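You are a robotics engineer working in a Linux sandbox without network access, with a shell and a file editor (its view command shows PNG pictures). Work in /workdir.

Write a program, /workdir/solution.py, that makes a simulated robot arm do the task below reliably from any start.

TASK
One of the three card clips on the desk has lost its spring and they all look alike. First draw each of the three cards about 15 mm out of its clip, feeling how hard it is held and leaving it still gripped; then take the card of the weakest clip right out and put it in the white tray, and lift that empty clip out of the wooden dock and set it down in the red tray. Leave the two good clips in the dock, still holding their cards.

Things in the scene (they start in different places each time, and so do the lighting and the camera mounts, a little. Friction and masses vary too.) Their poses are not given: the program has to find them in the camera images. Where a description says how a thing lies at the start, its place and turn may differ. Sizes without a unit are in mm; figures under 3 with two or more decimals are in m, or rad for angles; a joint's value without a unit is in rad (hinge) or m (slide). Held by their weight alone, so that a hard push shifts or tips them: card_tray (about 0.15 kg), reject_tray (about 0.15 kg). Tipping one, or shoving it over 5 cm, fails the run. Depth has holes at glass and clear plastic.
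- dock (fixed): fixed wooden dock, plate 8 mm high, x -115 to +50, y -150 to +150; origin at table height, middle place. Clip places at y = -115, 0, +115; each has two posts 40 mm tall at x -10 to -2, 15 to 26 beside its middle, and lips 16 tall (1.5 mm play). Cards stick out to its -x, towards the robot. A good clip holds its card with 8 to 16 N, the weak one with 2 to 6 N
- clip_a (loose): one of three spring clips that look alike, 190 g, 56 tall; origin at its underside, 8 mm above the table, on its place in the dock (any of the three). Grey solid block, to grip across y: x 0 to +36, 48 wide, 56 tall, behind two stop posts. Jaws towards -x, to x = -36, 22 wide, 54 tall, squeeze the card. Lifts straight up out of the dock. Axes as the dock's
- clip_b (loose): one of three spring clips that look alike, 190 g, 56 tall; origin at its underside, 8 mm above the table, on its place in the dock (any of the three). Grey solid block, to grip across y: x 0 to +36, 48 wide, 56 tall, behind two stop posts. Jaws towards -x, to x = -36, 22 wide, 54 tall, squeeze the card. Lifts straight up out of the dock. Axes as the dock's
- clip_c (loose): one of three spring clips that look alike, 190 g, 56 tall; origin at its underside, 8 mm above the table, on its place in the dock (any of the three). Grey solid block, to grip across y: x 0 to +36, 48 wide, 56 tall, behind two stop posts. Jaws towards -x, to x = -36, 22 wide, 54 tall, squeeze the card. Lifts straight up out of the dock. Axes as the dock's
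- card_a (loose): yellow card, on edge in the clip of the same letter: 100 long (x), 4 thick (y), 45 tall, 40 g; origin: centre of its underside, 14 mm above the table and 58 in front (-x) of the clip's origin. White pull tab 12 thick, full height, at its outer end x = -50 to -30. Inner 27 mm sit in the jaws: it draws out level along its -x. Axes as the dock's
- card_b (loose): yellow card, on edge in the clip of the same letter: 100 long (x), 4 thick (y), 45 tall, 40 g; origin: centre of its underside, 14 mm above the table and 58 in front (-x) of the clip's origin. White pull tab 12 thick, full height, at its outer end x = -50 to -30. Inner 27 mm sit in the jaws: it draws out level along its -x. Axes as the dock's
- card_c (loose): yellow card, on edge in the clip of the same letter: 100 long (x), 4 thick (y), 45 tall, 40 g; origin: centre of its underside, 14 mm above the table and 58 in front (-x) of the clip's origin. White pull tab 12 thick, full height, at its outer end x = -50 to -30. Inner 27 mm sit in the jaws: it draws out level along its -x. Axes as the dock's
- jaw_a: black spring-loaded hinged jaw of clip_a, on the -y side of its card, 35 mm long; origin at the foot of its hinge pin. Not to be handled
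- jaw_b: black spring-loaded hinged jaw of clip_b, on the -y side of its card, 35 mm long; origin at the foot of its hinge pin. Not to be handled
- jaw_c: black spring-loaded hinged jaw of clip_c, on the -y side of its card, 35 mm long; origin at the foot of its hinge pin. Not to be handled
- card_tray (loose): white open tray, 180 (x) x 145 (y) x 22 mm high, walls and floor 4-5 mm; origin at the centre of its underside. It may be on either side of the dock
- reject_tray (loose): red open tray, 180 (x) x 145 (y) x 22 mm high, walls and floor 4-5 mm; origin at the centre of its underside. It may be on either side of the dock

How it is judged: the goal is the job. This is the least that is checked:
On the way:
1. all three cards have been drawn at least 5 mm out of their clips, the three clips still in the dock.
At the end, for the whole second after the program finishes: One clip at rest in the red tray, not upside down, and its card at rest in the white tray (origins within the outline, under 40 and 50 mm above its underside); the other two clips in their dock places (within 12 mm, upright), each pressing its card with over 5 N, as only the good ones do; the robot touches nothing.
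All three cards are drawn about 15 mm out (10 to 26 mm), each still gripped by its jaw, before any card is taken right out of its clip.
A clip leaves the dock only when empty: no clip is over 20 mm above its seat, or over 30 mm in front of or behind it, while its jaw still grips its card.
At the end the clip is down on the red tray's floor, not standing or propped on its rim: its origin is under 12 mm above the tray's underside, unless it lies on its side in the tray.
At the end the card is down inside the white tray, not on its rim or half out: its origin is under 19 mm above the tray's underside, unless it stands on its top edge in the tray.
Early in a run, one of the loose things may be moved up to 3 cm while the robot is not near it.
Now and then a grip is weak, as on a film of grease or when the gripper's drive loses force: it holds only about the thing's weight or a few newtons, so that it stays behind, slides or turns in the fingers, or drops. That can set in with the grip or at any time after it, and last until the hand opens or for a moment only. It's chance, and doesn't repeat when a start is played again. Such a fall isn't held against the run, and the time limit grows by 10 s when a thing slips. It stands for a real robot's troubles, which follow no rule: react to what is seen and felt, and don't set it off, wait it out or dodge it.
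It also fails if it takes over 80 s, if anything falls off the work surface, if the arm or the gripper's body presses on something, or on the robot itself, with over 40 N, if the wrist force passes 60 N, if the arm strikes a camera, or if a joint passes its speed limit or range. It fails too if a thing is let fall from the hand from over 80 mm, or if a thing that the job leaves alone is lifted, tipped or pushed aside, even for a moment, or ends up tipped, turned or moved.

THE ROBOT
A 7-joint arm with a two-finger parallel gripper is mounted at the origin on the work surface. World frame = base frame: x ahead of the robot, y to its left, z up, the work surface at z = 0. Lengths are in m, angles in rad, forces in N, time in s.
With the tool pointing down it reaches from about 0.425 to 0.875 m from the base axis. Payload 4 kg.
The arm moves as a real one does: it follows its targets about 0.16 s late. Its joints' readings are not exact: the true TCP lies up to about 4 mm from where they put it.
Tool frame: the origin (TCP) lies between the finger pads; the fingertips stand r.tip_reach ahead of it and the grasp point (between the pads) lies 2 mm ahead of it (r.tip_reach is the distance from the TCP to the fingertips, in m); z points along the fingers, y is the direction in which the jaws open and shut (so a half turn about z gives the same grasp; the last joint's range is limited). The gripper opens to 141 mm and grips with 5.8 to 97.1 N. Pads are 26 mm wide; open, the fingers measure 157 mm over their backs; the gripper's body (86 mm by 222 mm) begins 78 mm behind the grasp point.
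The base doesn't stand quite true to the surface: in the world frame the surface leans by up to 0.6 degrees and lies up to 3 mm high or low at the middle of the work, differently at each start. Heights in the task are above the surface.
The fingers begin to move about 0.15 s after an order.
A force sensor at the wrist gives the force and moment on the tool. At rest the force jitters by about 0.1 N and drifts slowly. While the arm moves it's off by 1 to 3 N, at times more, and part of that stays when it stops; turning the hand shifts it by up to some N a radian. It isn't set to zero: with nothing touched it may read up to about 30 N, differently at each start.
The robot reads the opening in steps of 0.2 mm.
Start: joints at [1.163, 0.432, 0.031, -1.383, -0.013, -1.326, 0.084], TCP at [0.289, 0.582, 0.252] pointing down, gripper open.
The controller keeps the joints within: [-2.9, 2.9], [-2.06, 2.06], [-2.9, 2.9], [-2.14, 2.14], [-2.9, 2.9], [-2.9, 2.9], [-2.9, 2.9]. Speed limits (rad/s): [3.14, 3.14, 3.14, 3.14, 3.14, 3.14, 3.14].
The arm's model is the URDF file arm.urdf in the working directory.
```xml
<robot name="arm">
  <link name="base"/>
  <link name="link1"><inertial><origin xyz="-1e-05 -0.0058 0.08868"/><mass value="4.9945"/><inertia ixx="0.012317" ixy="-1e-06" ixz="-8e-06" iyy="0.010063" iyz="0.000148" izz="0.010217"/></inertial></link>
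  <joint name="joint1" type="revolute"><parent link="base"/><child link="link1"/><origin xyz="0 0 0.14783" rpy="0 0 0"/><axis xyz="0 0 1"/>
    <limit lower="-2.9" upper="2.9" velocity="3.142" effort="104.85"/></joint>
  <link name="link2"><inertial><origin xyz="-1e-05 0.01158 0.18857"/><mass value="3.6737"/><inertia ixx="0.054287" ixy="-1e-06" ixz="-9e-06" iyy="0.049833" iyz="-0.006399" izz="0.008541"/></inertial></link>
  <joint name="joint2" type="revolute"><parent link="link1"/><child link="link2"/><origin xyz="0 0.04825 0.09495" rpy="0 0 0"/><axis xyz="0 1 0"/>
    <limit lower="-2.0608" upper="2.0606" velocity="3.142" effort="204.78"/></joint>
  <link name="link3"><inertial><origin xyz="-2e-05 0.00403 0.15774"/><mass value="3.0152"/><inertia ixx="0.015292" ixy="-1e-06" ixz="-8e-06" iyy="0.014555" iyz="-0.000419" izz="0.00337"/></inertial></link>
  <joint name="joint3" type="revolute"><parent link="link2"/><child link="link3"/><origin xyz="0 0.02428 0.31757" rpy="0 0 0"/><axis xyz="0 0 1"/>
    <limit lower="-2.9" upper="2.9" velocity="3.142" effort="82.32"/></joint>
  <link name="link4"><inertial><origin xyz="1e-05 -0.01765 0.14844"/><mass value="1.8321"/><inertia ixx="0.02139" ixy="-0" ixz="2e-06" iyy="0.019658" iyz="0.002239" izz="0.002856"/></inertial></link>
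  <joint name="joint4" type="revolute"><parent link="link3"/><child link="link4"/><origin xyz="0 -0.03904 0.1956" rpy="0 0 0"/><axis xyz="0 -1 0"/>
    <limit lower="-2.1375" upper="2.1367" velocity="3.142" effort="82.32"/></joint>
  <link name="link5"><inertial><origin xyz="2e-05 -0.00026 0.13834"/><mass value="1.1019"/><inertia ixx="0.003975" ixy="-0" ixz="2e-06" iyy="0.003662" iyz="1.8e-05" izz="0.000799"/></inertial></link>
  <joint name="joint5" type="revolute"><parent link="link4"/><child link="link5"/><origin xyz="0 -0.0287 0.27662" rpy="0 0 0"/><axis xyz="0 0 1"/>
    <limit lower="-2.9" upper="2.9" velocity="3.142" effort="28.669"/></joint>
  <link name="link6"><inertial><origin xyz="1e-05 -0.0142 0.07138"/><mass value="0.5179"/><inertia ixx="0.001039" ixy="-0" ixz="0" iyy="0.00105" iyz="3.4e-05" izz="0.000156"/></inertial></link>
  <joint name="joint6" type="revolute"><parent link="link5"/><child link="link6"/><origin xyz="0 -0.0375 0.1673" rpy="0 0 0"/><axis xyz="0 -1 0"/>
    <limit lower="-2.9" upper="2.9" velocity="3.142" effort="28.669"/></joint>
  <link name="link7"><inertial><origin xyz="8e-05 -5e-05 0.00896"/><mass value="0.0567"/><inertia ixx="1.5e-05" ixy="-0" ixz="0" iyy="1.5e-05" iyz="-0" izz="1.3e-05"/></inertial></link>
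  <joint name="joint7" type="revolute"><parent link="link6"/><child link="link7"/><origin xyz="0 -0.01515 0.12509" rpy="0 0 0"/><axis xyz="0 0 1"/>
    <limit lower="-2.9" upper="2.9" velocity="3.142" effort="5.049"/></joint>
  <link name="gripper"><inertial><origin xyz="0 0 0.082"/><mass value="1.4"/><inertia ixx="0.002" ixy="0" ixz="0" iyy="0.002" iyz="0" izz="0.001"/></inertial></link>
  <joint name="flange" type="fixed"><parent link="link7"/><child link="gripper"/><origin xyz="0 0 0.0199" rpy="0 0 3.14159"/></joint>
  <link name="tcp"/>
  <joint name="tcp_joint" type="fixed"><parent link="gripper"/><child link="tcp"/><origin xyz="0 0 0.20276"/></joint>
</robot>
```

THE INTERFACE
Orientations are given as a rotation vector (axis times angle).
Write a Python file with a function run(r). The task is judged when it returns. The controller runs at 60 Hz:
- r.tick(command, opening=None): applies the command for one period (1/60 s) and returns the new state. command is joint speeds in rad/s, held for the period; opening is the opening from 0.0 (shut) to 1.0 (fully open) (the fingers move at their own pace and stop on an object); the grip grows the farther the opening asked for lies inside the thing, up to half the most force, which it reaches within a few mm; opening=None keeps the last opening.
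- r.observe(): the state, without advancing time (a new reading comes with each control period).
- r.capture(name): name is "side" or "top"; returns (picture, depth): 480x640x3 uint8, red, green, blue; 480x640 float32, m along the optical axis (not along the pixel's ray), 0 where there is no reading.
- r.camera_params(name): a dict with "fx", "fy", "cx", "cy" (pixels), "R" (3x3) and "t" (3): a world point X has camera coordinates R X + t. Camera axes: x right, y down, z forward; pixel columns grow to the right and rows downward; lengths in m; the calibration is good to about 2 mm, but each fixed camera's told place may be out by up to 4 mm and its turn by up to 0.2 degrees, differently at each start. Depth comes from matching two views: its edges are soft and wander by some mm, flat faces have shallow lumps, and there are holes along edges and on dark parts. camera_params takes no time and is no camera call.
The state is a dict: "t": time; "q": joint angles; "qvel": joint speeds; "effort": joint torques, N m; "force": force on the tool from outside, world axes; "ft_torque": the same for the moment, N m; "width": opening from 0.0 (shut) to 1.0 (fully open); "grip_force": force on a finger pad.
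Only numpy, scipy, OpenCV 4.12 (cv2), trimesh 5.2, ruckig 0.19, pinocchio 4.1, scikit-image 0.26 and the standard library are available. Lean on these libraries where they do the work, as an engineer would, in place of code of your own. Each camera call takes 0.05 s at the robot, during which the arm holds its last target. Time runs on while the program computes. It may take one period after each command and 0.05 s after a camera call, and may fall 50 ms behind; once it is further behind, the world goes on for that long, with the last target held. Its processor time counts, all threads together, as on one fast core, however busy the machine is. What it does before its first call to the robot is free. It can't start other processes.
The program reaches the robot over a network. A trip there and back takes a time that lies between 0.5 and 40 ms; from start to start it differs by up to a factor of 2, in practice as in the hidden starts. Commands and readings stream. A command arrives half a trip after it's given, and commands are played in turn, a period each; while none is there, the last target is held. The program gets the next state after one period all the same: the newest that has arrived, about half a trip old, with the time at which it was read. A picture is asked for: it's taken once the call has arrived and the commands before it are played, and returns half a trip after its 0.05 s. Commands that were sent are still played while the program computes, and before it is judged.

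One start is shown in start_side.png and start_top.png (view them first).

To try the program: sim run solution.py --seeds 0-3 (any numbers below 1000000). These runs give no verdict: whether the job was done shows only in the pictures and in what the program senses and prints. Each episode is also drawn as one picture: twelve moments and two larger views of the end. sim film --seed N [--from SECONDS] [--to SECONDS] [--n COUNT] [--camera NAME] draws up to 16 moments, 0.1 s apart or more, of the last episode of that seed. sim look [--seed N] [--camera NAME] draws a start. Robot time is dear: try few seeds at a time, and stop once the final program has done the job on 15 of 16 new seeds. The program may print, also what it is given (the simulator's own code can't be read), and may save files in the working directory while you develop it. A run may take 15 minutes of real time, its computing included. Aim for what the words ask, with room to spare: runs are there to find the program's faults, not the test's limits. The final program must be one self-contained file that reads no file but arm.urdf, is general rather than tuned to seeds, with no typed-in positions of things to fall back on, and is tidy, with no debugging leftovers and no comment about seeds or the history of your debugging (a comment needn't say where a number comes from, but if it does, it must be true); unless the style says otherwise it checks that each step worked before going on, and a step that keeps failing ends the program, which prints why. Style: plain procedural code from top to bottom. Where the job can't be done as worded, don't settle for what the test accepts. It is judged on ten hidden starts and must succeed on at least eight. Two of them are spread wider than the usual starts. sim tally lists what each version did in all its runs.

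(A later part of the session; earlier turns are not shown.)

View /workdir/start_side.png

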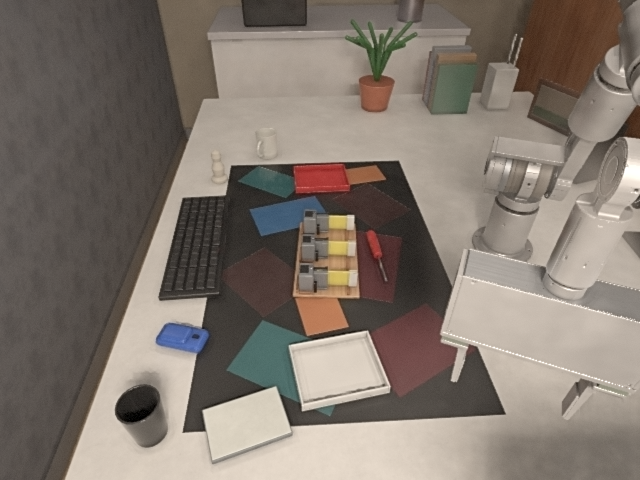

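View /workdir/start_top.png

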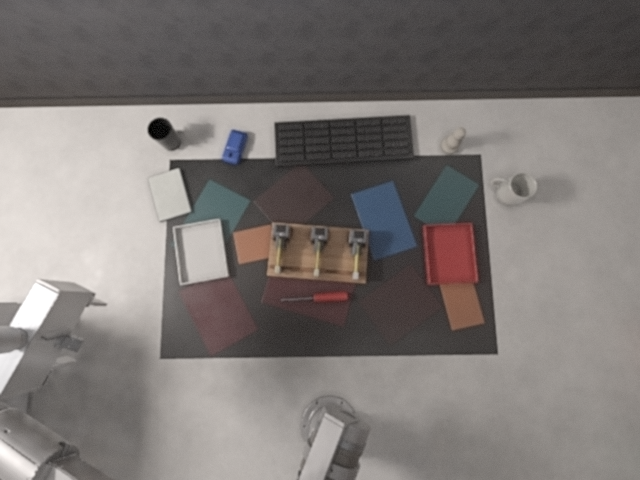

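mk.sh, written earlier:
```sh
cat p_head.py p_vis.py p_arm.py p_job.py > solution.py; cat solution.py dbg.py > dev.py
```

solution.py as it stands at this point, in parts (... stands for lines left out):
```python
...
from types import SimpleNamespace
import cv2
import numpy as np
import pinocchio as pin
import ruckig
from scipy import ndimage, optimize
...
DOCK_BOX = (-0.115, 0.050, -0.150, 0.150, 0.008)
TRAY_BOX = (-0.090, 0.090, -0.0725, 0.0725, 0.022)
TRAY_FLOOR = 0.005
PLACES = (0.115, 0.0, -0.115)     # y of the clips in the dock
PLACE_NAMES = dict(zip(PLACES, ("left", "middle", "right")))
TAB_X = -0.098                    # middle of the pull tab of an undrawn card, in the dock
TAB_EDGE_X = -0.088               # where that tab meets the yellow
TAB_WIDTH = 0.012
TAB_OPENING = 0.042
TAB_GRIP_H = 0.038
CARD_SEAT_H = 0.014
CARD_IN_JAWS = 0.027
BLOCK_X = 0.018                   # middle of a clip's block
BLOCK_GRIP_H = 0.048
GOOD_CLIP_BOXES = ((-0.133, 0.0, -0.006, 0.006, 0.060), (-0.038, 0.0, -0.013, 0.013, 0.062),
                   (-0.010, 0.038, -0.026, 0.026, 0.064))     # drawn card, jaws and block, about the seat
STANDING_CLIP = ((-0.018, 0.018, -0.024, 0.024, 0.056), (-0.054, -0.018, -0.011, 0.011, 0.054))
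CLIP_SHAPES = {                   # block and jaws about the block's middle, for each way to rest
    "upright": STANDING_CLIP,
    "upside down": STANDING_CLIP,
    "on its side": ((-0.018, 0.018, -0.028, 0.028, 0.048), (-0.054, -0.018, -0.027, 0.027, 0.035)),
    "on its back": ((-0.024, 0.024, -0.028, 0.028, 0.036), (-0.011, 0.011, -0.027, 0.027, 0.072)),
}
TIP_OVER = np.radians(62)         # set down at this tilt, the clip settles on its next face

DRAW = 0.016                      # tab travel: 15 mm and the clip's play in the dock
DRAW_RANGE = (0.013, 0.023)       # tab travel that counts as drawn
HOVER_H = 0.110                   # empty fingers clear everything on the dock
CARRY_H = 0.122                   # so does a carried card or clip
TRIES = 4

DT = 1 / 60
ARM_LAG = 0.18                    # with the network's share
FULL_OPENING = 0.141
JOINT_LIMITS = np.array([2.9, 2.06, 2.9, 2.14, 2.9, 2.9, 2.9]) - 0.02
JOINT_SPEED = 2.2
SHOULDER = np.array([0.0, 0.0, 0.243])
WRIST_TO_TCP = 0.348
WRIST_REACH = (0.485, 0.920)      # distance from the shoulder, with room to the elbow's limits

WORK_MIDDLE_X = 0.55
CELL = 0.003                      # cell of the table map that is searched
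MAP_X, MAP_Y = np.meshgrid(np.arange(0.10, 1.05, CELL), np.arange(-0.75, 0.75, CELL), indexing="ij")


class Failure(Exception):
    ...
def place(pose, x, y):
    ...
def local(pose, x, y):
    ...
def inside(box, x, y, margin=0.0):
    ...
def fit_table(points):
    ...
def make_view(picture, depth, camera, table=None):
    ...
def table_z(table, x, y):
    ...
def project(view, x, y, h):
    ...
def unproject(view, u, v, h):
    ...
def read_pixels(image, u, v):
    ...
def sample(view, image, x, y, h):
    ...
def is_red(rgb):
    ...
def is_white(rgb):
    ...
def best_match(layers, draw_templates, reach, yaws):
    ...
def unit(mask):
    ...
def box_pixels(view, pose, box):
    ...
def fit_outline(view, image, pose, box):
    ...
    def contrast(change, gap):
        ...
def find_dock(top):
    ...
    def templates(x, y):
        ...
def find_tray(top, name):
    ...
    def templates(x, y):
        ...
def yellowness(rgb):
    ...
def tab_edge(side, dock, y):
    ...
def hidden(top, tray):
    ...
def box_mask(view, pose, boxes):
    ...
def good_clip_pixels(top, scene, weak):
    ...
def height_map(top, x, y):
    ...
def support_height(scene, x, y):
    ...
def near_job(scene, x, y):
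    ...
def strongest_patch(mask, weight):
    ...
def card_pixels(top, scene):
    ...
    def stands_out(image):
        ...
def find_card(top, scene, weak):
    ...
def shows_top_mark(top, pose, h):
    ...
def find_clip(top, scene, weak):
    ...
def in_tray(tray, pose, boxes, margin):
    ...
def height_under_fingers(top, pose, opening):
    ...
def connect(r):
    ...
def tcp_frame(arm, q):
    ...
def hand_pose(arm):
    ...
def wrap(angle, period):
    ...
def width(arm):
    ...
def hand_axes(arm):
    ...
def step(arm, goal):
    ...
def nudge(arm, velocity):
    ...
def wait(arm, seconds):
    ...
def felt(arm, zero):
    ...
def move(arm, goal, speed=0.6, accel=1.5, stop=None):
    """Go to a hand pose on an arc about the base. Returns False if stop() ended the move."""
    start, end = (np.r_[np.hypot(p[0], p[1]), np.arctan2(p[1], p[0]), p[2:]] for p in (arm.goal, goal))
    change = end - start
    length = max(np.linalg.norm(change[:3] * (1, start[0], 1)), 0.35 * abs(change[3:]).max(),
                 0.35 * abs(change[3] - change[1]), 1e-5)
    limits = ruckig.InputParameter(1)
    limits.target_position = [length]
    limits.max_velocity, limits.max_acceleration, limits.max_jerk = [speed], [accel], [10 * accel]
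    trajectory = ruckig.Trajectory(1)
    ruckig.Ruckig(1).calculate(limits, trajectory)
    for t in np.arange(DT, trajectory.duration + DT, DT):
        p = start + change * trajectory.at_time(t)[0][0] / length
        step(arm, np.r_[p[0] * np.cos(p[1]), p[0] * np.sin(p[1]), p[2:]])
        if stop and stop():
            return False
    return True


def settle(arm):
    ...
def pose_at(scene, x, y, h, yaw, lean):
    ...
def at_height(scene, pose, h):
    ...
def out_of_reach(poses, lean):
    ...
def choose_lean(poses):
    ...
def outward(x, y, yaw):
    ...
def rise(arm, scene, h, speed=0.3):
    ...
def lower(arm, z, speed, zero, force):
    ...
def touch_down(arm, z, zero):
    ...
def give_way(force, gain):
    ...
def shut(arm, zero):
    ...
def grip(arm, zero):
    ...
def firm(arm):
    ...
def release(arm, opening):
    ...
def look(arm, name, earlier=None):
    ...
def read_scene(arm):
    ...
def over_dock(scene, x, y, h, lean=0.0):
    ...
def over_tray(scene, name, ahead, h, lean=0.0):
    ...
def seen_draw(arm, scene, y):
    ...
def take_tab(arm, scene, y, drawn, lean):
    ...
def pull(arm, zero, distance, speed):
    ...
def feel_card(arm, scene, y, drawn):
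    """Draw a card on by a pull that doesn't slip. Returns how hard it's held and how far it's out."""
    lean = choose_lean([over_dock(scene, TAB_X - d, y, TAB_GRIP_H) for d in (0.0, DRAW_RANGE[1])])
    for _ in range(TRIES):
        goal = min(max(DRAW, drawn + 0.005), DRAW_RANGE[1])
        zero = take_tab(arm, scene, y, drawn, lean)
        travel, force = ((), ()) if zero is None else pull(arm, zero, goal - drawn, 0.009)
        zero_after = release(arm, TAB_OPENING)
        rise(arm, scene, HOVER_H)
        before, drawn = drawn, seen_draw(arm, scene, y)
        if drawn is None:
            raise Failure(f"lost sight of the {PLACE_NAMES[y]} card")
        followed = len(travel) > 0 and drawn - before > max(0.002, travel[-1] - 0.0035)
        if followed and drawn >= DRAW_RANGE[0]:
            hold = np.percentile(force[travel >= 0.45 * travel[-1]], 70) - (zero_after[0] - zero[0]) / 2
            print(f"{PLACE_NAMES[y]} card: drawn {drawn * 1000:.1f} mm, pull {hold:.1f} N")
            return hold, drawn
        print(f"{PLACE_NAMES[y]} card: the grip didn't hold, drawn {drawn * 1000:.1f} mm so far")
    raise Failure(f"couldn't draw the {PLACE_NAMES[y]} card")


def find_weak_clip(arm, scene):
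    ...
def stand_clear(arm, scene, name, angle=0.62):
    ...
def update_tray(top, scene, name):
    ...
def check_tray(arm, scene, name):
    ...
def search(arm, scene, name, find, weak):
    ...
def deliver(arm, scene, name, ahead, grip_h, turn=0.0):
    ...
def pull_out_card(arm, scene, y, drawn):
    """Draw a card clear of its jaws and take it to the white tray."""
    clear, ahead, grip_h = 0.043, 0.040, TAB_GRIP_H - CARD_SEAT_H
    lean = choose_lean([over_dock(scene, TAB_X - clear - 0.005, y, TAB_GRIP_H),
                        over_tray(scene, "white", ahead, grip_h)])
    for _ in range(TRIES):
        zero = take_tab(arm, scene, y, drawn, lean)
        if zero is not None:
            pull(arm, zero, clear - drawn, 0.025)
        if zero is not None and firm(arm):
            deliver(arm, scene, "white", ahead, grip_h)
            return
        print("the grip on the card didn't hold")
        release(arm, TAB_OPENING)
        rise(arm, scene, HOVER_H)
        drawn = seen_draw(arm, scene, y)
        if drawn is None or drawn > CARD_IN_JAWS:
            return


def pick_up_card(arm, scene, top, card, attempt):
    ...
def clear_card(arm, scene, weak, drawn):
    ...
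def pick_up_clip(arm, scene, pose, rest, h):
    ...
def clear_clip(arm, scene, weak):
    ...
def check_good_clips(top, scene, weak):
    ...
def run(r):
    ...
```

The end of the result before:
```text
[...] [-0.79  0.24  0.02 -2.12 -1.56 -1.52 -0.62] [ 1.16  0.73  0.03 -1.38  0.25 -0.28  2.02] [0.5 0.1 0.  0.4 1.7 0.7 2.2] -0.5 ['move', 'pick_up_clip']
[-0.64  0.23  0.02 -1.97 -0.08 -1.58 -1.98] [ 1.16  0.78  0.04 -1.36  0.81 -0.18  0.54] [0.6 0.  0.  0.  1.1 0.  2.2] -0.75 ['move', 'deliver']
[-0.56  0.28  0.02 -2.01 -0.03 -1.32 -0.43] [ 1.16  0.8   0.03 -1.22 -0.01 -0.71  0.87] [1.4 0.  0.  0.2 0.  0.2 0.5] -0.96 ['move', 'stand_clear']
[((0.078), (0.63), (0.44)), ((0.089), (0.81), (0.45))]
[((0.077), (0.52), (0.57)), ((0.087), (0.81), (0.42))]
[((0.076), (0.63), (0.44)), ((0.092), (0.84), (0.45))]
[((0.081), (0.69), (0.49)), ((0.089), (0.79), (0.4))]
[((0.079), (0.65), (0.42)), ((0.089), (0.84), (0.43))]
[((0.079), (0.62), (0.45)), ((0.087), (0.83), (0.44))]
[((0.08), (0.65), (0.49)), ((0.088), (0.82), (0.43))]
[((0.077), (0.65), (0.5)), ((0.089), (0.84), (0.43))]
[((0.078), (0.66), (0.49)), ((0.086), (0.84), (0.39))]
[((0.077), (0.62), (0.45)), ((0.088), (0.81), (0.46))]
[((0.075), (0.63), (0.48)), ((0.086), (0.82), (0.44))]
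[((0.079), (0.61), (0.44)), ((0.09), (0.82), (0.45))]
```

```bash
cd /workdir; python - <<'E'
s=open('p_head.py').read()
s=s.replace("- 0.02\n","- 0.035\n").replace("(0.485, 0.920)","(0.495, 0.920)").replace("DRAW = 0.016  ","DRAW = 0.0165 ").replace("(0.013, 0.023)","(0.0135, 0.023)").replace("DRAW_RANGE = (0.0135, 0.023)       #","DRAW_RANGE = (0.0135, 0.023)      #")
open('p_head.py','w').write(s)
s=open('p_arm.py').read()
s=s.replace('''    length = max(np.linalg.norm(change[:3] * (1, start[0], 1)), 0.35 * abs(change[3:]).max(),
                 0.35 * abs(change[3] - change[1]), 1e-5)
''','''    # Turning and leaning count as distance, which keeps the wrist's joints slow.
    turning = 0.35 * max(abs(change[3]), abs(change[3] - change[1])) + 0.6 * abs(change[4])
    length = max(np.linalg.norm(change[:3] * (1, start[0], 1)), turning, 1e-5)
''')
open('p_arm.py','w').write(s)
s=open('p_job.py').read()
s=s.replace('''        zero_after = release(arm, TAB_OPENING)
''','''        aside = local(scene.dock, *arm.goal[:2])[1] - y
        zero_after = release(arm, TAB_OPENING)
''').replace('''            hold = np.percentile(force''','''            # The card has led the hand on to its true line, which corrects the dock's place.
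            scene.dock[:2] = place(scene.dock, 0.0, np.clip(aside, -0.004, 0.004))
            hold = np.percentile(force''')
s=s.replace('''        if zero is not None:
            pull(arm, zero, clear - drawn, 0.025)
        if zero is not None and firm(arm):
''','''        travel = () if zero is None else pull(arm, zero, clear - drawn, 0.025)[0]
        if firm(arm) and drawn + max(travel, default=0.0) > CARD_IN_JAWS + 0.008:
''')
open('p_job.py','w').write(s)
E
sh mk.sh; cat solution.py; awk 'length>120' solution.py
```

```text
"""Find the weak card clip by drawing each card, then clear its card and the clip into the trays.

Poses are (x, y, yaw) on the table and heights are above the table. A hand pose is
(x, y, z, yaw, lean) in the world: the jaws shut across yaw, and lean tips the fingers
back along it, which extends the reach. Units: m, rad, N, s.
"""
from types import SimpleNamespace

import cv2
import numpy as np
import pinocchio as pin
import ruckig
from scipy import ndimage, optimize

cv2.setNumThreads(1)

# Boxes are (x from, x to, y from, y to, height) in the thing's own frame.
DOCK_BOX = (-0.115, 0.050, -0.150, 0.150, 0.008)
TRAY_BOX = (-0.090, 0.090, -0.0725, 0.0725, 0.022)
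TRAY_FLOOR = 0.005
PLACES = (0.115, 0.0, -0.115)     # y of the clips in the dock
PLACE_NAMES = dict(zip(PLACES, ("left", "middle", "right")))
TAB_X = -0.098                    # middle of the pull tab of an undrawn card, in the dock
TAB_EDGE_X = -0.088               # where that tab meets the yellow
TAB_WIDTH = 0.012
TAB_OPENING = 0.042
TAB_GRIP_H = 0.038
CARD_SEAT_H = 0.014
CARD_IN_JAWS = 0.027
BLOCK_X = 0.018                   # middle of a clip's block
BLOCK_GRIP_H = 0.048
GOOD_CLIP_BOXES = ((-0.133, 0.0, -0.006, 0.006, 0.060), (-0.038, 0.0, -0.013, 0.013, 0.062),
                   (-0.010, 0.038, -0.026, 0.026, 0.064))     # drawn card, jaws and block, about the seat
STANDING_CLIP = ((-0.018, 0.018, -0.024, 0.024, 0.056), (-0.054, -0.018, -0.011, 0.011, 0.054))
CLIP_SHAPES = {                   # block and jaws about the block's middle, for each way to rest
    "upright": STANDING_CLIP,
    "upside down": STANDING_CLIP,
    "on its side": ((-0.018, 0.018, -0.028, 0.028, 0.048), (-0.054, -0.018, -0.027, 0.027, 0.035)),
    "on its back": ((-0.024, 0.024, -0.028, 0.028, 0.036), (-0.011, 0.011, -0.027, 0.027, 0.072)),
}
TIP_OVER = np.radians(62)         # set down at this tilt, the clip settles on its next face

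DRAW = 0.0165                     # tab travel: 15 mm and the clip's play in the dock
DRAW_RANGE = (0.0135, 0.023)      # tab travel that counts as drawn
HOVER_H = 0.110                   # empty fingers clear everything on the dock
CARRY_H = 0.122                   # so does a carried card or clip
TRIES = 4

DT = 1 / 60
ARM_LAG = 0.18                    # with the network's share
FULL_OPENING = 0.141
JOINT_LIMITS = np.array([2.9, 2.06, 2.9, 2.14, 2.9, 2.9, 2.9]) - 0.035
JOINT_SPEED = 2.2
SHOULDER = np.array([0.0, 0.0, 0.243])
WRIST_TO_TCP = 0.348
WRIST_REACH = (0.495, 0.920)      # distance from the shoulder, with room to the elbow's limits

WORK_MIDDLE_X = 0.55
CELL = 0.003                      # cell of the table map that is searched
MAP_X, MAP_Y = np.meshgrid(np.arange(0.10, 1.05, CELL), np.arange(-0.75, 0.75, CELL), indexing="ij")


class Failure(Exception):
    """A step that kept failing."""


# ---------------------------------------------------------------- seeing

def place(pose, x, y):
    """Table coordinates of the point (x, y) of a frame."""
    c, s = np.cos(pose[2]), np.sin(pose[2])
    return pose[0] + c * x - s * y, pose[1] + s * x + c * y


def local(pose, x, y):
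    """Coordinates in a frame of the table point (x, y)."""
    c, s = np.cos(pose[2]), np.sin(pose[2])
    return c * (x - pose[0]) + s * (y - pose[1]), c * (y - pose[1]) - s * (x - pose[0])


def inside(box, x, y, margin=0.0):
    return (x > box[0] - margin) & (x < box[1] + margin) & (y > box[2] - margin) & (y < box[3] + margin)


def fit_table(points):
    """Plane z = a x + b y + c through the bare table."""
    p = points[::5, ::5].reshape(-1, 3)
    p = p[(p[:, 0] > 0.3) & (p[:, 0] < 0.85) & (abs(p[:, 1]) < 0.5)]
    rows = np.c_[p[:, :2], np.ones(len(p))]
    plane = np.zeros(3)
    for band in (0.02, 0.01, 0.005, 0.004, 0.004):
        near = abs(p[:, 2] - rows @ plane) < band
        plane = np.linalg.lstsq(rows[near], p[near, 2], rcond=None)[0]
    return plane


def make_view(picture, depth, camera, table=None):
    """A picture with the height of each pixel; table is the plane as this camera's depth shows it."""
    depth = np.where(depth == 0, cv2.dilate(depth, np.ones((3, 3))), depth)
    v, u = np.indices(depth.shape, dtype=np.float32)
    rays = np.dstack([(u - camera["cx"]) / camera["fx"] * depth, (v - camera["cy"]) / camera["fy"] * depth, depth])
    points = cv2.transform(rays.astype(np.float32), np.c_[camera["R"].T, -camera["R"].T @ camera["t"]])
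    if table is None:
        table = fit_table(points)
    height = (points[..., 2] - points[..., :2] @ table[:2] - table[2]).astype(np.float32)
    height[depth == 0] = 0.0
    return SimpleNamespace(rgb=picture.astype(np.float32), camera=camera, table=table, height=height)


def table_z(table, x, y):
    """World z of the table. Depth gives the lean well, but the level less well than it is known."""
    return table[0] * (x - WORK_MIDDLE_X) + table[1] * y


def project(view, x, y, h):
    """Pixel (column, row) of points above the table."""
    cam = view.camera
    x, y, h = np.broadcast_arrays(x, y, h)
    z = h + table_z(view.table, x, y)
    p = np.stack([x, y, z], -1) @ cam["R"].T + cam["t"]
    return cam["fx"] * p[..., 0] / p[..., 2] + cam["cx"], cam["fy"] * p[..., 1] / p[..., 2] + cam["cy"]


def unproject(view, u, v, h):
    """Table coordinates of pixels that show points at a height."""
    cam = view.camera
    eye = -cam["R"].T @ cam["t"]
    rays = np.c_[(u - cam["cx"]) / cam["fx"], (v - cam["cy"]) / cam["fy"], np.ones(len(u))] @ cam["R"]
    along = (h + table_z(view.table, *eye[:2]) - eye[2]) / (rays[:, 2] - rays[:, :2] @ view.table[:2])
    return eye[0] + along * rays[:, 0], eye[1] + along * rays[:, 1]


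def read_pixels(image, u, v):
    return cv2.remap(image, u.astype(np.float32), v.astype(np.float32), cv2.INTER_LINEAR,
                     borderMode=cv2.BORDER_REPLICATE)


def sample(view, image, x, y, h):
    """Values of an image of the view at a 2-D array of points above the table."""
    return read_pixels(image, *project(view, x, y, h))


def is_red(rgb):
    red, green, blue = np.moveaxis(rgb, -1, 0)
    return (red > 1.35 * green) & (red > green + 48) & (green - blue < 0.3 * (red - green))


def is_white(rgb):
    return (rgb.min(-1) > 0.72 * rgb.max(-1)) & (rgb.max(-1) > 110)


def best_match(layers, draw_templates, reach, yaws):
    """Pose and score of the best summed correlation of table maps with turned templates."""
    n = int(reach / CELL)
    gx, gy = np.mgrid[-n:n + 1, -n:n + 1] * CELL
    best = (None, -np.inf)
    for yaw in yaws:
        templates = draw_templates(*local((0, 0, yaw), gx, gy))
        score = sum(cv2.matchTemplate(layer.astype(np.float32), template.astype(np.float32), cv2.TM_CCORR)
                    for layer, template in zip(layers, templates))
        i, j = np.unravel_index(score.argmax(), score.shape)
        if score[i, j] > best[1]:
            best = (np.array([MAP_X[i + n, j + n], MAP_Y[i + n, j + n], yaw]), score[i, j])
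    return best


def unit(mask):
    return mask / mask.sum()


def box_pixels(view, pose, box):
    """Pixels of the eight corners of a box that stands on the table."""
    x, y, h = np.array([(x, y, h) for x in box[:2] for y in box[2:4] for h in (0.0, box[4])]).T
    return np.c_[project(view, *place(pose, x, y), h)]


def fit_outline(view, image, pose, box):
    """Refine a pose so that the box's silhouette lies on edges in an image of the view."""
    hull = cv2.convexHull(box_pixels(view, pose, box).astype(np.float32), returnPoints=False).ravel()
    scale = np.array([0.001, 0.001, 0.005])
    steps = np.linspace(0.05, 0.95, 30)

    def contrast(change, gap):
        start = box_pixels(view, pose + change * scale, box)[hull]
        side = np.roll(start, -1, 0) - start
        length = np.linalg.norm(side, axis=1)
        normal = (side[:, ::-1] * (1, -1) / length[:, None])[:, None] * gap
        edge = start[:, None] + steps[:, None] * side[:, None]
        a, b = (read_pixels(image, p[..., 0], p[..., 1]) for p in (edge + normal, edge - normal))
        return -np.linalg.norm(np.atleast_3d(a - b), axis=-1).mean(1) @ length

    change = np.zeros(3)
    for gap in (3.0, 1.5, 0.8):
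        simplex = change + np.vstack([np.zeros(3), 1.5 * gap * np.eye(3)])
        change = optimize.minimize(contrast, change, (gap,), "Nelder-Mead",
                                   options=dict(initial_simplex=simplex, xatol=0.1, fatol=np.inf)).x
    return pose + change * scale


def find_dock(top):
    """The dock's pose, from the row of three tall clips and then the plate's outline."""
    def templates(x, y):
        across = np.min([abs(y - p) for p in PLACES], axis=0)
        clips = inside((0, 0.036, -0.024, 0.024), x, across) | inside((-0.036, 0, -0.011, 0.011), x, across)
        tabs = inside((-0.108, -0.088, -0.006, 0.006), x, across)
        bare = inside(DOCK_BOX, x, y, 0.01) & ~clips & ((across > 0.012) | (x > 0))
        return [unit(clips | tabs) - 2 * unit(bare)]

    height = sample(top, top.height, MAP_X, MAP_Y, 0.06)
    pose, score = best_match([(height > 0.035) & (height < 0.085)], templates, 0.2, np.radians(np.arange(-75, 76, 3)))
    if score < 0.45:
        raise Failure("no dock with three clips in view")
    return fit_outline(top, top.rgb, pose, DOCK_BOX)


def find_tray(top, name):
    """Pose of the tray of a colour, or None: a patch of that colour with a raised rim."""
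    def templates(x, y):
        floor = inside(TRAY_BOX, x, y, -0.014)
        rim = inside(TRAY_BOX, x, y, 0.002) & ~inside(TRAY_BOX, x, y, -0.007)
        around = inside(TRAY_BOX, x, y, 0.020) & ~inside(TRAY_BOX, x, y, 0.008)
        return [unit(inside(TRAY_BOX, x, y)) - 0.3 * unit(around), unit(rim) - 0.5 * unit(floor) - 0.5 * unit(around)]

    height = sample(top, top.height, MAP_X, MAP_Y, 0.015)
    colour = {"white": is_white, "red": is_red}[name](sample(top, top.rgb, MAP_X, MAP_Y, 0.015)) & (height < 0.04)
    relief = np.where(height < 0.04, np.clip(height, 0, 0.015), 0) / 0.015
    pose, score = best_match([colour, relief], templates, 0.145, np.radians(np.arange(-90, 90, 6)))
    image = top.rgb if name == "white" else top.rgb @ np.float32((1, -2, 1))
    return fit_outline(top, image, pose, TRAY_BOX) if score > 0.9 else None


def yellowness(rgb):
    return (rgb[..., :2].min(-1) - rgb[..., 2]) / (rgb.max(-1) + 1)


def tab_edge(side, dock, y):
    """Dock x of the white-to-yellow edge of the card at a place, or None if it isn't seen."""
    h, x = np.meshgrid(np.linspace(0.028, 0.048, 9), np.arange(-0.135, -0.050, 0.0005), indexing="ij")
    profile = np.maximum(yellowness(sample(side, side.rgb, *place(dock, x, y + 0.006), h)), 0.1).mean(0)
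    means = np.convolve(profile, np.ones(20) / 20, "valid")
    tab, card, further = means[:-40], means[20:-20], means[40:]
    rise = np.where(further > 0.26, card - tab, 0.0)
    return x[0, rise.argmax() + 20] if rise.max() > 0.08 else None


def hidden(top, tray):
    """Whether the arm is in the way of seeing a tray."""
    x, y = place(tray, *np.mgrid[-0.11:0.11:0.01, -0.09:0.09:0.01])
    return (sample(top, top.height, x, y, 0.01) > 0.15).any()


def box_mask(view, pose, boxes):
    mask = np.zeros(view.height.shape, np.uint8)
    for box in boxes:
        cv2.fillConvexPoly(mask, cv2.convexHull(np.round(box_pixels(view, pose, box)).astype(np.int32)), 1)
    return mask


def good_clip_pixels(top, scene, weak):
    """Mask of the pixels that the two good clips and their cards may cover."""
    dock = scene.dock_top
    return sum(box_mask(top, (*place(dock, 0.0, y), dock[2]), GOOD_CLIP_BOXES) for y in PLACES if y != weak)


def height_map(top, x, y):
    """Heights straight above table points, free of the camera's perspective."""
    height = np.zeros(x.shape, np.float32)
    for level in np.arange(0.0, 0.09, 0.008):
        seen = sample(top, top.height, x, y, level)
        height = np.where(abs(seen - level) < 0.007, np.maximum(height, seen), height)
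    return height


def support_height(scene, x, y):
    """Height of the dock's plate, a tray's floor or the table at a point."""
    if inside(DOCK_BOX, *local(scene.dock_top, x, y)):
        return DOCK_BOX[4]
    return TRAY_FLOOR if any(inside(TRAY_BOX, *local(tray, x, y)) for tray in scene.trays.values()) else 0.0


def near_job(scene, x, y):
    """Which table points are within a fall's distance of the dock and the trays."""
    spots = np.array([scene.dock, *scene.trays.values()])
    radii, bearings = np.hypot(spots[:, 0], spots[:, 1]), np.arctan2(spots[:, 1], spots[:, 0])
    return inside((radii.min(), radii.max(), 0, 0), np.hypot(x, y), 0.0, 0.22) & inside(
        (bearings.min(), bearings.max(), 0, 0), np.arctan2(y, x), 0.0, 0.4)


def strongest_patch(mask, weight):
    labels, count = ndimage.label(mask)
    return labels == 1 + ndimage.sum_labels(weight, labels, np.arange(1, count + 1)).argmax() if count else mask


def card_pixels(top, scene):
    """Mask of the pixels that may show a card, and how much yellower than their surroundings they are."""
    def stands_out(image):
        return cv2.morphologyEx(image, cv2.MORPH_TOPHAT, np.ones((29, 29)))

    few = top.rgb[::8, ::8]
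    white = np.median(few[is_white(few)], axis=0)
    rgb = cv2.blur(top.rgb, (2, 2)) * (white.mean() / white)
    yellow = yellowness(rgb)
    # Wood is yellowish too, but redder: on the dock only the greener tint tells a card from it.
    tint = (2 * rgb[..., 1] - rgb[..., 0] - rgb[..., 2]) / (rgb.max(-1) + 20)
    off_dock = cv2.dilate(box_mask(top, scene.dock_top, [DOCK_BOX]), np.ones((7, 7))) == 0
    strength = np.maximum(stands_out(np.maximum(tint, -0.08)), 0.7 * stands_out(yellow) * off_dock)
    # A card on edge is too thin to show its full colour, but it stands above the table.
    raised = cv2.dilate(top.height, np.ones((3, 3))) > 0.022
    mask = (strength > np.where(raised, 0.045, 0.08)) & (tint > -0.02) & (yellow > 0.09)
    mask |= raised & (box_mask(top, scene.trays["white"], [(-0.065, 0.065, -0.04, 0.04, 0.02)]) > 0)
    return mask & (cv2.dilate(top.height, np.ones((7, 7))) < 0.12), strength


def find_card(top, scene, weak):
    """Pose of the yellow part of the weak clip's card and whether it lies flat, or None."""
    mask, strength = card_pixels(top, scene)
    mask &= cv2.dilate(good_clip_pixels(top, scene, weak), np.ones((7, 7))) == 0
    v, u = np.nonzero(mask)
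    mask[v, u] = near_job(scene, *unproject(top, u, v, 0.01))
    v, u = np.nonzero(strongest_patch(mask, strength))
    if len(u) < 25:
        return None
    h = np.percentile(top.height[v, u], 70)
    points = np.c_[unproject(top, u, v, h)]
    spread, axes = np.linalg.eigh(np.cov(points.T))
    breadth, length = np.sqrt(12 * spread)
    if not 0.035 < length < 0.130:
        return None
    pose = np.r_[points.mean(0), np.arctan2(axes[1, 1], axes[0, 1])]
    return SimpleNamespace(pose=pose, flat=breadth > 0.032 or h < 0.015)


def shows_top_mark(top, pose, h):
    """Whether the dark square on the top of a standing clip's block faces up."""
    x, y = np.mgrid[-0.016:0.0161:0.002, -0.022:0.0221:0.002]
< truncated lines 336-548 >
..., zero)
    for _ in range(2):
        if width(arm) > 0.002 and not firm(arm):
            print("weak grip: gripping afresh")
            release(arm, width(arm) + 0.012)
            shut(arm, zero)
    return firm(arm)


def firm(arm):
    """Whether the fingers press hard on something."""
    return arm.state["grip_force"] > 25.0 and width(arm) > 0.002


def release(arm, opening):
    """Open the fingers; returns the force on the free hand."""
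    arm.opening = opening
    return wait(arm, 0.55)


# ---------------------------------------------------------------- the job

def look(arm, name, earlier=None):
    return make_view(*arm.r.capture(name), arm.r.camera_params(name), earlier and earlier.table)


def read_scene(arm):
    """Find the dock, the cards and the trays. The cameras disagree a little, so each has its own dock."""
    top, side = look(arm, "top"), look(arm, "side")
    dock_top = find_dock(top)
    dock_side = fit_outline(side, side.rgb, dock_top, DOCK_BOX)
    tab_start = {y: tab_edge(side, dock_side, y) for y in PLACES}
    if None in tab_start.values():
        raise Failure("not every clip shows a card")
    trays = {name: find_tray(top, name) for name in ("white", "red")}
    for name, pose in trays.items():
        if pose is None:
            raise Failure(f"no {name} tray in view")
    # The side camera places the tabs well along x; it looks along y, so it has less say there.
    by_side = np.r_[place(dock_side, np.median(list(tab_start.values())) - TAB_EDGE_X, 0.0), dock_side[2]]
    dock = dock_top + (by_side - dock_top) * (0.5, 0.15, 0.3)
    return SimpleNamespace(top=top, side=side, table=(top.table + side.table) / 2, trays=trays,
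                           dock=dock, dock_top=dock_top, dock_side=dock_side, tab_start=tab_start)


def over_dock(scene, x, y, h, lean=0.0):
    return pose_at(scene, *place(scene.dock, x, y), h, scene.dock[2], lean)


def over_tray(scene, name, ahead, h, lean=0.0):
    """Hand pose along a tray that centres a thing whose middle is ahead of the TCP."""
    x, y, yaw = scene.trays[name]
    yaw = outward(x, y, yaw)
    return pose_at(scene, *place((x, y, yaw), -ahead, 0.0), h, yaw, lean)


def seen_draw(arm, scene, y):
    """How far the card at a place has moved out, or None if it no longer stands there."""
    wait(arm, 0.1)
    edge = tab_edge(look(arm, "side", scene.side), scene.dock_side, y)
    return None if edge is None else scene.tab_start[y] - edge


def take_tab(arm, scene, y, drawn, lean):
    """Grip a card's tab firmly. Returns the force on the free hand, or None if that failed."""
    arm.opening = TAB_OPENING
    move(arm, over_dock(scene, TAB_X - drawn + 0.004, y, HOVER_H, lean))
    if lower(arm, at_height(scene, arm.goal, TAB_GRIP_H)[2], 0.12, wait(arm, 0.15), 9.0):
        return None
    # A short run-up in the direction of the pull takes up the joints' friction.
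    move(arm, over_dock(scene, TAB_X - drawn, y, TAB_GRIP_H, lean), 0.03)
    zero = settle(arm)
    return zero if grip(arm, zero) and abs(width(arm) - TAB_WIDTH) < 0.003 else None


def pull(arm, zero, distance, speed):
    """Draw the held card, yielding sideways and upwards so that only the jaws resist it.

    Stops early if the grip fades. Returns the hand's travel and the pull for each period.
    """
    start, first_goal = hand_pose(arm)[:3], arm.goal[:3]
    rows, travel = [], 0.0
    while travel < distance - ARM_LAG * speed:
        force = felt(arm, zero)
        if not firm(arm) or force[0] > 35.0 or np.linalg.norm(arm.goal[:3] - first_goal) > distance + 0.02:
            break
        nudge(arm, (-speed, give_way(force[1], 0.0012), give_way(force[2] + 0.7, 0.0004)))
        travel = hand_axes(arm)[0] @ (start - hand_pose(arm)[:3])
        rows.append((travel, felt(arm, zero)[0]))
    wait(arm, 0.15)
    return np.reshape(rows, (-1, 2)).T


def feel_card(arm, scene, y, drawn):
    """Draw a card on by a pull that doesn't slip. Returns how hard it's held and how far it's out."""
    lean = choose_lean([over_dock(scene, TAB_X - d, y, TAB_GRIP_H) for d in (0.0, DRAW_RANGE[1])])
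    for _ in range(TRIES):
        goal = min(max(DRAW, drawn + 0.005), DRAW_RANGE[1])
        zero = take_tab(arm, scene, y, drawn, lean)
        travel, force = ((), ()) if zero is None else pull(arm, zero, goal - drawn, 0.009)
        aside = local(scene.dock, *arm.goal[:2])[1] - y
        zero_after = release(arm, TAB_OPENING)
        rise(arm, scene, HOVER_H)
        before, drawn = drawn, seen_draw(arm, scene, y)
        if drawn is None:
            raise Failure(f"lost sight of the {PLACE_NAMES[y]} card")
        followed = len(travel) > 0 and drawn - before > max(0.002, travel[-1] - 0.0035)
        if followed and drawn >= DRAW_RANGE[0]:
            # The card has led the hand on to its true line, which corrects the dock's place.
            scene.dock[:2] = place(scene.dock, 0.0, np.clip(aside, -0.004, 0.004))
            hold = np.percentile(force[travel >= 0.45 * travel[-1]], 70) - (zero_after[0] - zero[0]) / 2
            print(f"{PLACE_NAMES[y]} card: drawn {drawn * 1000:.1f} mm, pull {hold:.1f} N")
            return hold, drawn
        print(f"{PLACE_NAMES[y]} card: the grip didn't hold, drawn {drawn * 1000:.1f} mm so far")
    raise Failure(f"couldn't draw the {PLACE_NAMES[y]} card")


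def find_weak_clip(arm, scene):
    """Draw all three cards. Returns the place of the one held least and how far it's out."""
    # Ending far from the white tray leaves that tray in view.
    order = sorted(PLACES, reverse=bool(local(scene.dock, *scene.trays["white"][:2])[1] > 0))
    results = {y: feel_card(arm, scene, y, 0.0) for y in order}
    weak, runner_up, _ = sorted(results, key=results.get)
    if results[runner_up][0] - results[weak][0] < 1.0:
        print("two cards feel alike: feeling them again")
        for y in (weak, runner_up):
            hold, drawn = feel_card(arm, scene, y, results[y][1])
            results[y] = ((hold + results[y][0]) / 2, drawn)
        weak = min(results, key=results.get)
    print(f"the {PLACE_NAMES[weak]} clip is the weak one")
    return weak, results[weak][1]


def stand_clear(arm, scene, name, angle=0.62):
    """Move out of the view of the dock and of a tray. Returns the top view."""
    rise(arm, scene, HOVER_H)
    dock, tray = (np.arctan2(p[1], p[0]) for p in (scene.dock, scene.trays[name]))
    bearing = dock + angle * np.sign(dock - tray)
    move(arm, pose_at(scene, 0.55 * np.cos(bearing), 0.55 * np.sin(bearing), 0.17, bearing, 0.0), 0.7)
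    wait(arm, 0.1)
    return look(arm, "top", scene.top)


def update_tray(top, scene, name):
    """See where a tray is now, as it may have been moved."""
    pose = find_tray(top, name)
    if pose is not None and np.linalg.norm((pose - scene.trays[name])[:2]) < 0.07:
        scene.trays[name] = pose


def check_tray(arm, scene, name):
    top = look(arm, "top", scene.top)
    update_tray(stand_clear(arm, scene, name) if hidden(top, scene.trays[name]) else top, scene, name)


def search(arm, scene, name, find, weak):
    """Look for the card or the clip that is bound for a tray. Returns the top view and the find."""
    for angle in (0.62, 1.1, -1.3):
        top = stand_clear(arm, scene, name, angle)
        if not hidden(top, scene.trays[name]):
            update_tray(top, scene, name)
        found = find(top, scene, weak)
        if found is not None:
            return top, found
    raise Failure(f"can't see what is bound for the {name} tray")


def deliver(arm, scene, name, ahead, grip_h, turn=0.0):
    """Set the held thing down in a tray, tilted by turn.

    Its middle is then ahead of the TCP and its lowest point grip_h below it.
    """
    rise(arm, scene, CARRY_H, 0.15)
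    if width(arm) > 0.002:
        move(arm, over_tray(scene, name, ahead, CARRY_H, arm.goal[4] + turn), 0.35, 0.8)
    zero = wait(arm, 0.3)
    held = width(arm)
    if held < 0.002:
        print(f"lost hold on the way to the {name} tray")
        return
    touch_down(arm, at_height(scene, arm.goal, TRAY_FLOOR + grip_h)[2], zero)
    release(arm, held + 0.024)
    rise(arm, scene, HOVER_H)


def pull_out_card(arm, scene, y, drawn):
    """Draw a card clear of its jaws and take it to the white tray."""
    clear, ahead, grip_h = 0.043, 0.040, TAB_GRIP_H - CARD_SEAT_H
    lean = choose_lean([over_dock(scene, TAB_X - clear - 0.005, y, TAB_GRIP_H),
                        over_tray(scene, "white", ahead, grip_h)])
    for _ in range(TRIES):
        zero = take_tab(arm, scene, y, drawn, lean)
        travel = () if zero is None else pull(arm, zero, clear - drawn, 0.025)[0]
        if firm(arm) and drawn + max(travel, default=0.0) > CARD_IN_JAWS + 0.008:
            deliver(arm, scene, "white", ahead, grip_h)
            return
        print("the grip on the card didn't hold")
        release(arm, TAB_OPENING)
        rise(arm, scene, HOVER_H)
        drawn = seen_draw(arm, scene, y)
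        if drawn is None or drawn > CARD_IN_JAWS:
            return


def pick_up_card(arm, scene, top, card, attempt):
    """Grip a loose card across its length, where the fingers have most room, and deliver it."""
    x, y, yaw = card.pose
    pose = (x, y, outward(x, y, yaw))
    opening = 0.070 if card.flat else 0.046
    spots = sorted((0.0, -0.015, 0.015, -0.03, 0.03), key=lambda along: 0.1 * abs(along) + height_under_fingers(
        top, (*place(pose, along, 0.0), pose[2]), opening))
    along = spots[attempt % 3]
    x, y = place(pose, along, 0.0)
    grip_h = arm.r.tip_reach if card.flat else 0.030
    low = pose_at(scene, x, y, support_height(scene, x, y) + grip_h, pose[2], 0.0)
    low[4] = choose_lean([low, over_tray(scene, "white", -along, grip_h)])
    arm.opening = opening
    move(arm, at_height(scene, low, HOVER_H))
    if card.flat:
        touch_down(arm, low[2], wait(arm, 0.3))
    else:
        lower(arm, low[2], 0.05, wait(arm, 0.3), 4.0)
    if grip(arm, wait(arm, 0.2)):
        deliver(arm, scene, "white", -along, grip_h)
    else:
        release(arm, opening)


def clear_card(arm, scene, weak, drawn):
    """Get the weak clip's card into the white tray, wherever it ends up on the way."""
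    check_tray(arm, scene, "white")
    pull_out_card(arm, scene, weak, drawn)
    for attempt in range(TRIES + 1):
        top = look(arm, "top", scene.top)
        if not hidden(top, scene.trays["red"]):
            update_tray(top, scene, "red")
        top, card = search(arm, scene, "white", find_card, weak)
        half = 0.0225 if card.flat else 0.0
        if in_tray(scene.trays["white"], card.pose, [(-0.045, 0.045, -half, half)], 0.002):
            print("the card is in the white tray")
            return
        if attempt == TRIES:
            break
        x, y = local(scene.dock_top, *card.pose[:2])
        drawn = None
        if not card.flat and abs(y - weak) < 0.012 and x > TAB_X + 0.01:
            move(arm, over_dock(scene, TAB_X, weak, HOVER_H + 0.03))
            drawn = seen_draw(arm, scene, weak)
        if drawn is not None and drawn < CARD_IN_JAWS:
            print("the card stayed in its clip")
            pull_out_card(arm, scene, weak, drawn)
        else:
            print("the card lies loose: picking it up")
            pick_up_card(arm, scene, top, card, attempt)
    raise Failure("couldn't get the card into the white tray")


def pick_up_clip(arm, scene, pose, rest, h):
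    """Grip the clip's block at a height, lift it straight up and take it to the red tray.

    One that has fallen upside down is tipped on to its back, and one on its back on to its side.
    """
    block, jaws = CLIP_SHAPES[rest]
    x, y, yaw = pose
    hand = pose_at(scene, x, y, h, outward(x, y, yaw), 0.0)
    facing = np.sign(np.cos(hand[3] - yaw))
    ahead = facing * (min(block[0], jaws[0]) + block[1]) / 2
    turns = {"upside down": [facing * TIP_OVER], "on its back": [TIP_OVER, -TIP_OVER]}.get(rest, [0.0])
    grip_h = (h - support_height(scene, x, y)) * np.cos(turns[0]) + block[1] * abs(np.sin(turns[0]))
    plans = []
    for turn in turns:
        poses = [pose_at(scene, x, y, height, hand[3], -turn / 2) for height in (h, CARRY_H)]
        poses += [over_tray(scene, "red", ahead, height, turn / 2) for height in (grip_h, CARRY_H)]
        lean = choose_lean(poses)
        plans.append((out_of_reach(poses, lean), abs(lean), lean - turn / 2, turn))
    hand[4], turn = min(plans)[2:]
    arm.opening = opening = 2 * block[3] + 0.032
    move(arm, at_height(scene, hand, HOVER_H))
    lower(arm, hand[2], 0.05, wait(arm, 0.2), 4.0)
    if grip(arm, settle(arm)):
        deliver(arm, scene, "red", ahead, grip_h, turn)
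    else:
        print("the grip on the clip didn't hold")
        release(arm, opening)


def clear_clip(arm, scene, weak):
    """Get the empty clip into the red tray, wherever it ends up on the way. Returns the last view."""
    in_seat = (np.r_[place(scene.dock, BLOCK_X, weak), scene.dock[2]], "upright", BLOCK_GRIP_H)
    grasp = in_seat
    for _ in range(TRIES):
        pick_up_clip(arm, scene, *grasp)
        top, clip = search(arm, scene, "red", find_clip, weak)
        block, jaws = CLIP_SHAPES[clip.rest]
        if clip.rest in ("upright", "on its side") and in_tray(scene.trays["red"], clip.pose, (block, jaws), 0.003):
            print(f"the clip is in the red tray, {clip.rest}")
            return top
        off_seat = np.linalg.norm(np.subtract(local(scene.dock_top, *clip.pose[:2]), (BLOCK_X, weak)))
        if clip.rest == "upright" and off_seat < 0.006:
            print("the clip stayed in the dock")
            grasp = in_seat
        else:
            print(f"the clip lies loose, {clip.rest}: picking it up")
            underside = max(support_height(scene, *clip.pose[:2]), clip.top - max(block[4], jaws[4]))
            grasp = (clip.pose, clip.rest, underside + max(block[4] - 0.016, 0.028))
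    raise Failure("couldn't get the clip into the red tray")


def check_good_clips(top, scene, weak):
    """See that the blocks of the two good clips and their cards still stand in the dock."""
    for y in set(PLACES) - {weak}:
        for x_range, least in (((0.01, 0.026), 0.045), ((-0.13, -0.06), 0.025)):
            x, across = np.meshgrid(np.linspace(*x_range, 15), np.linspace(-0.006, 0.006, 5))
            if sample(top, top.height, *place(scene.dock_top, x, y + across), 0.06).max() < least:
                raise Failure(f"the {PLACE_NAMES[y]} clip or its card is out of place")


def run(r):
    arm = connect(r)
    try:
        scene = read_scene(arm)
        weak, drawn = find_weak_clip(arm, scene)
        clear_card(arm, scene, weak, drawn)
        top = clear_clip(arm, scene, weak)
        check_good_clips(top, scene, weak)
        print("done")
    except Failure as failure:
        print("stopped:", failure)
            fits.append((match[a, b] - 3 * abs(shape.max() - model.max()), rest, MAP_X[i + a - 7, j], MAP_Y[i, j + b - 7], yaw))
```

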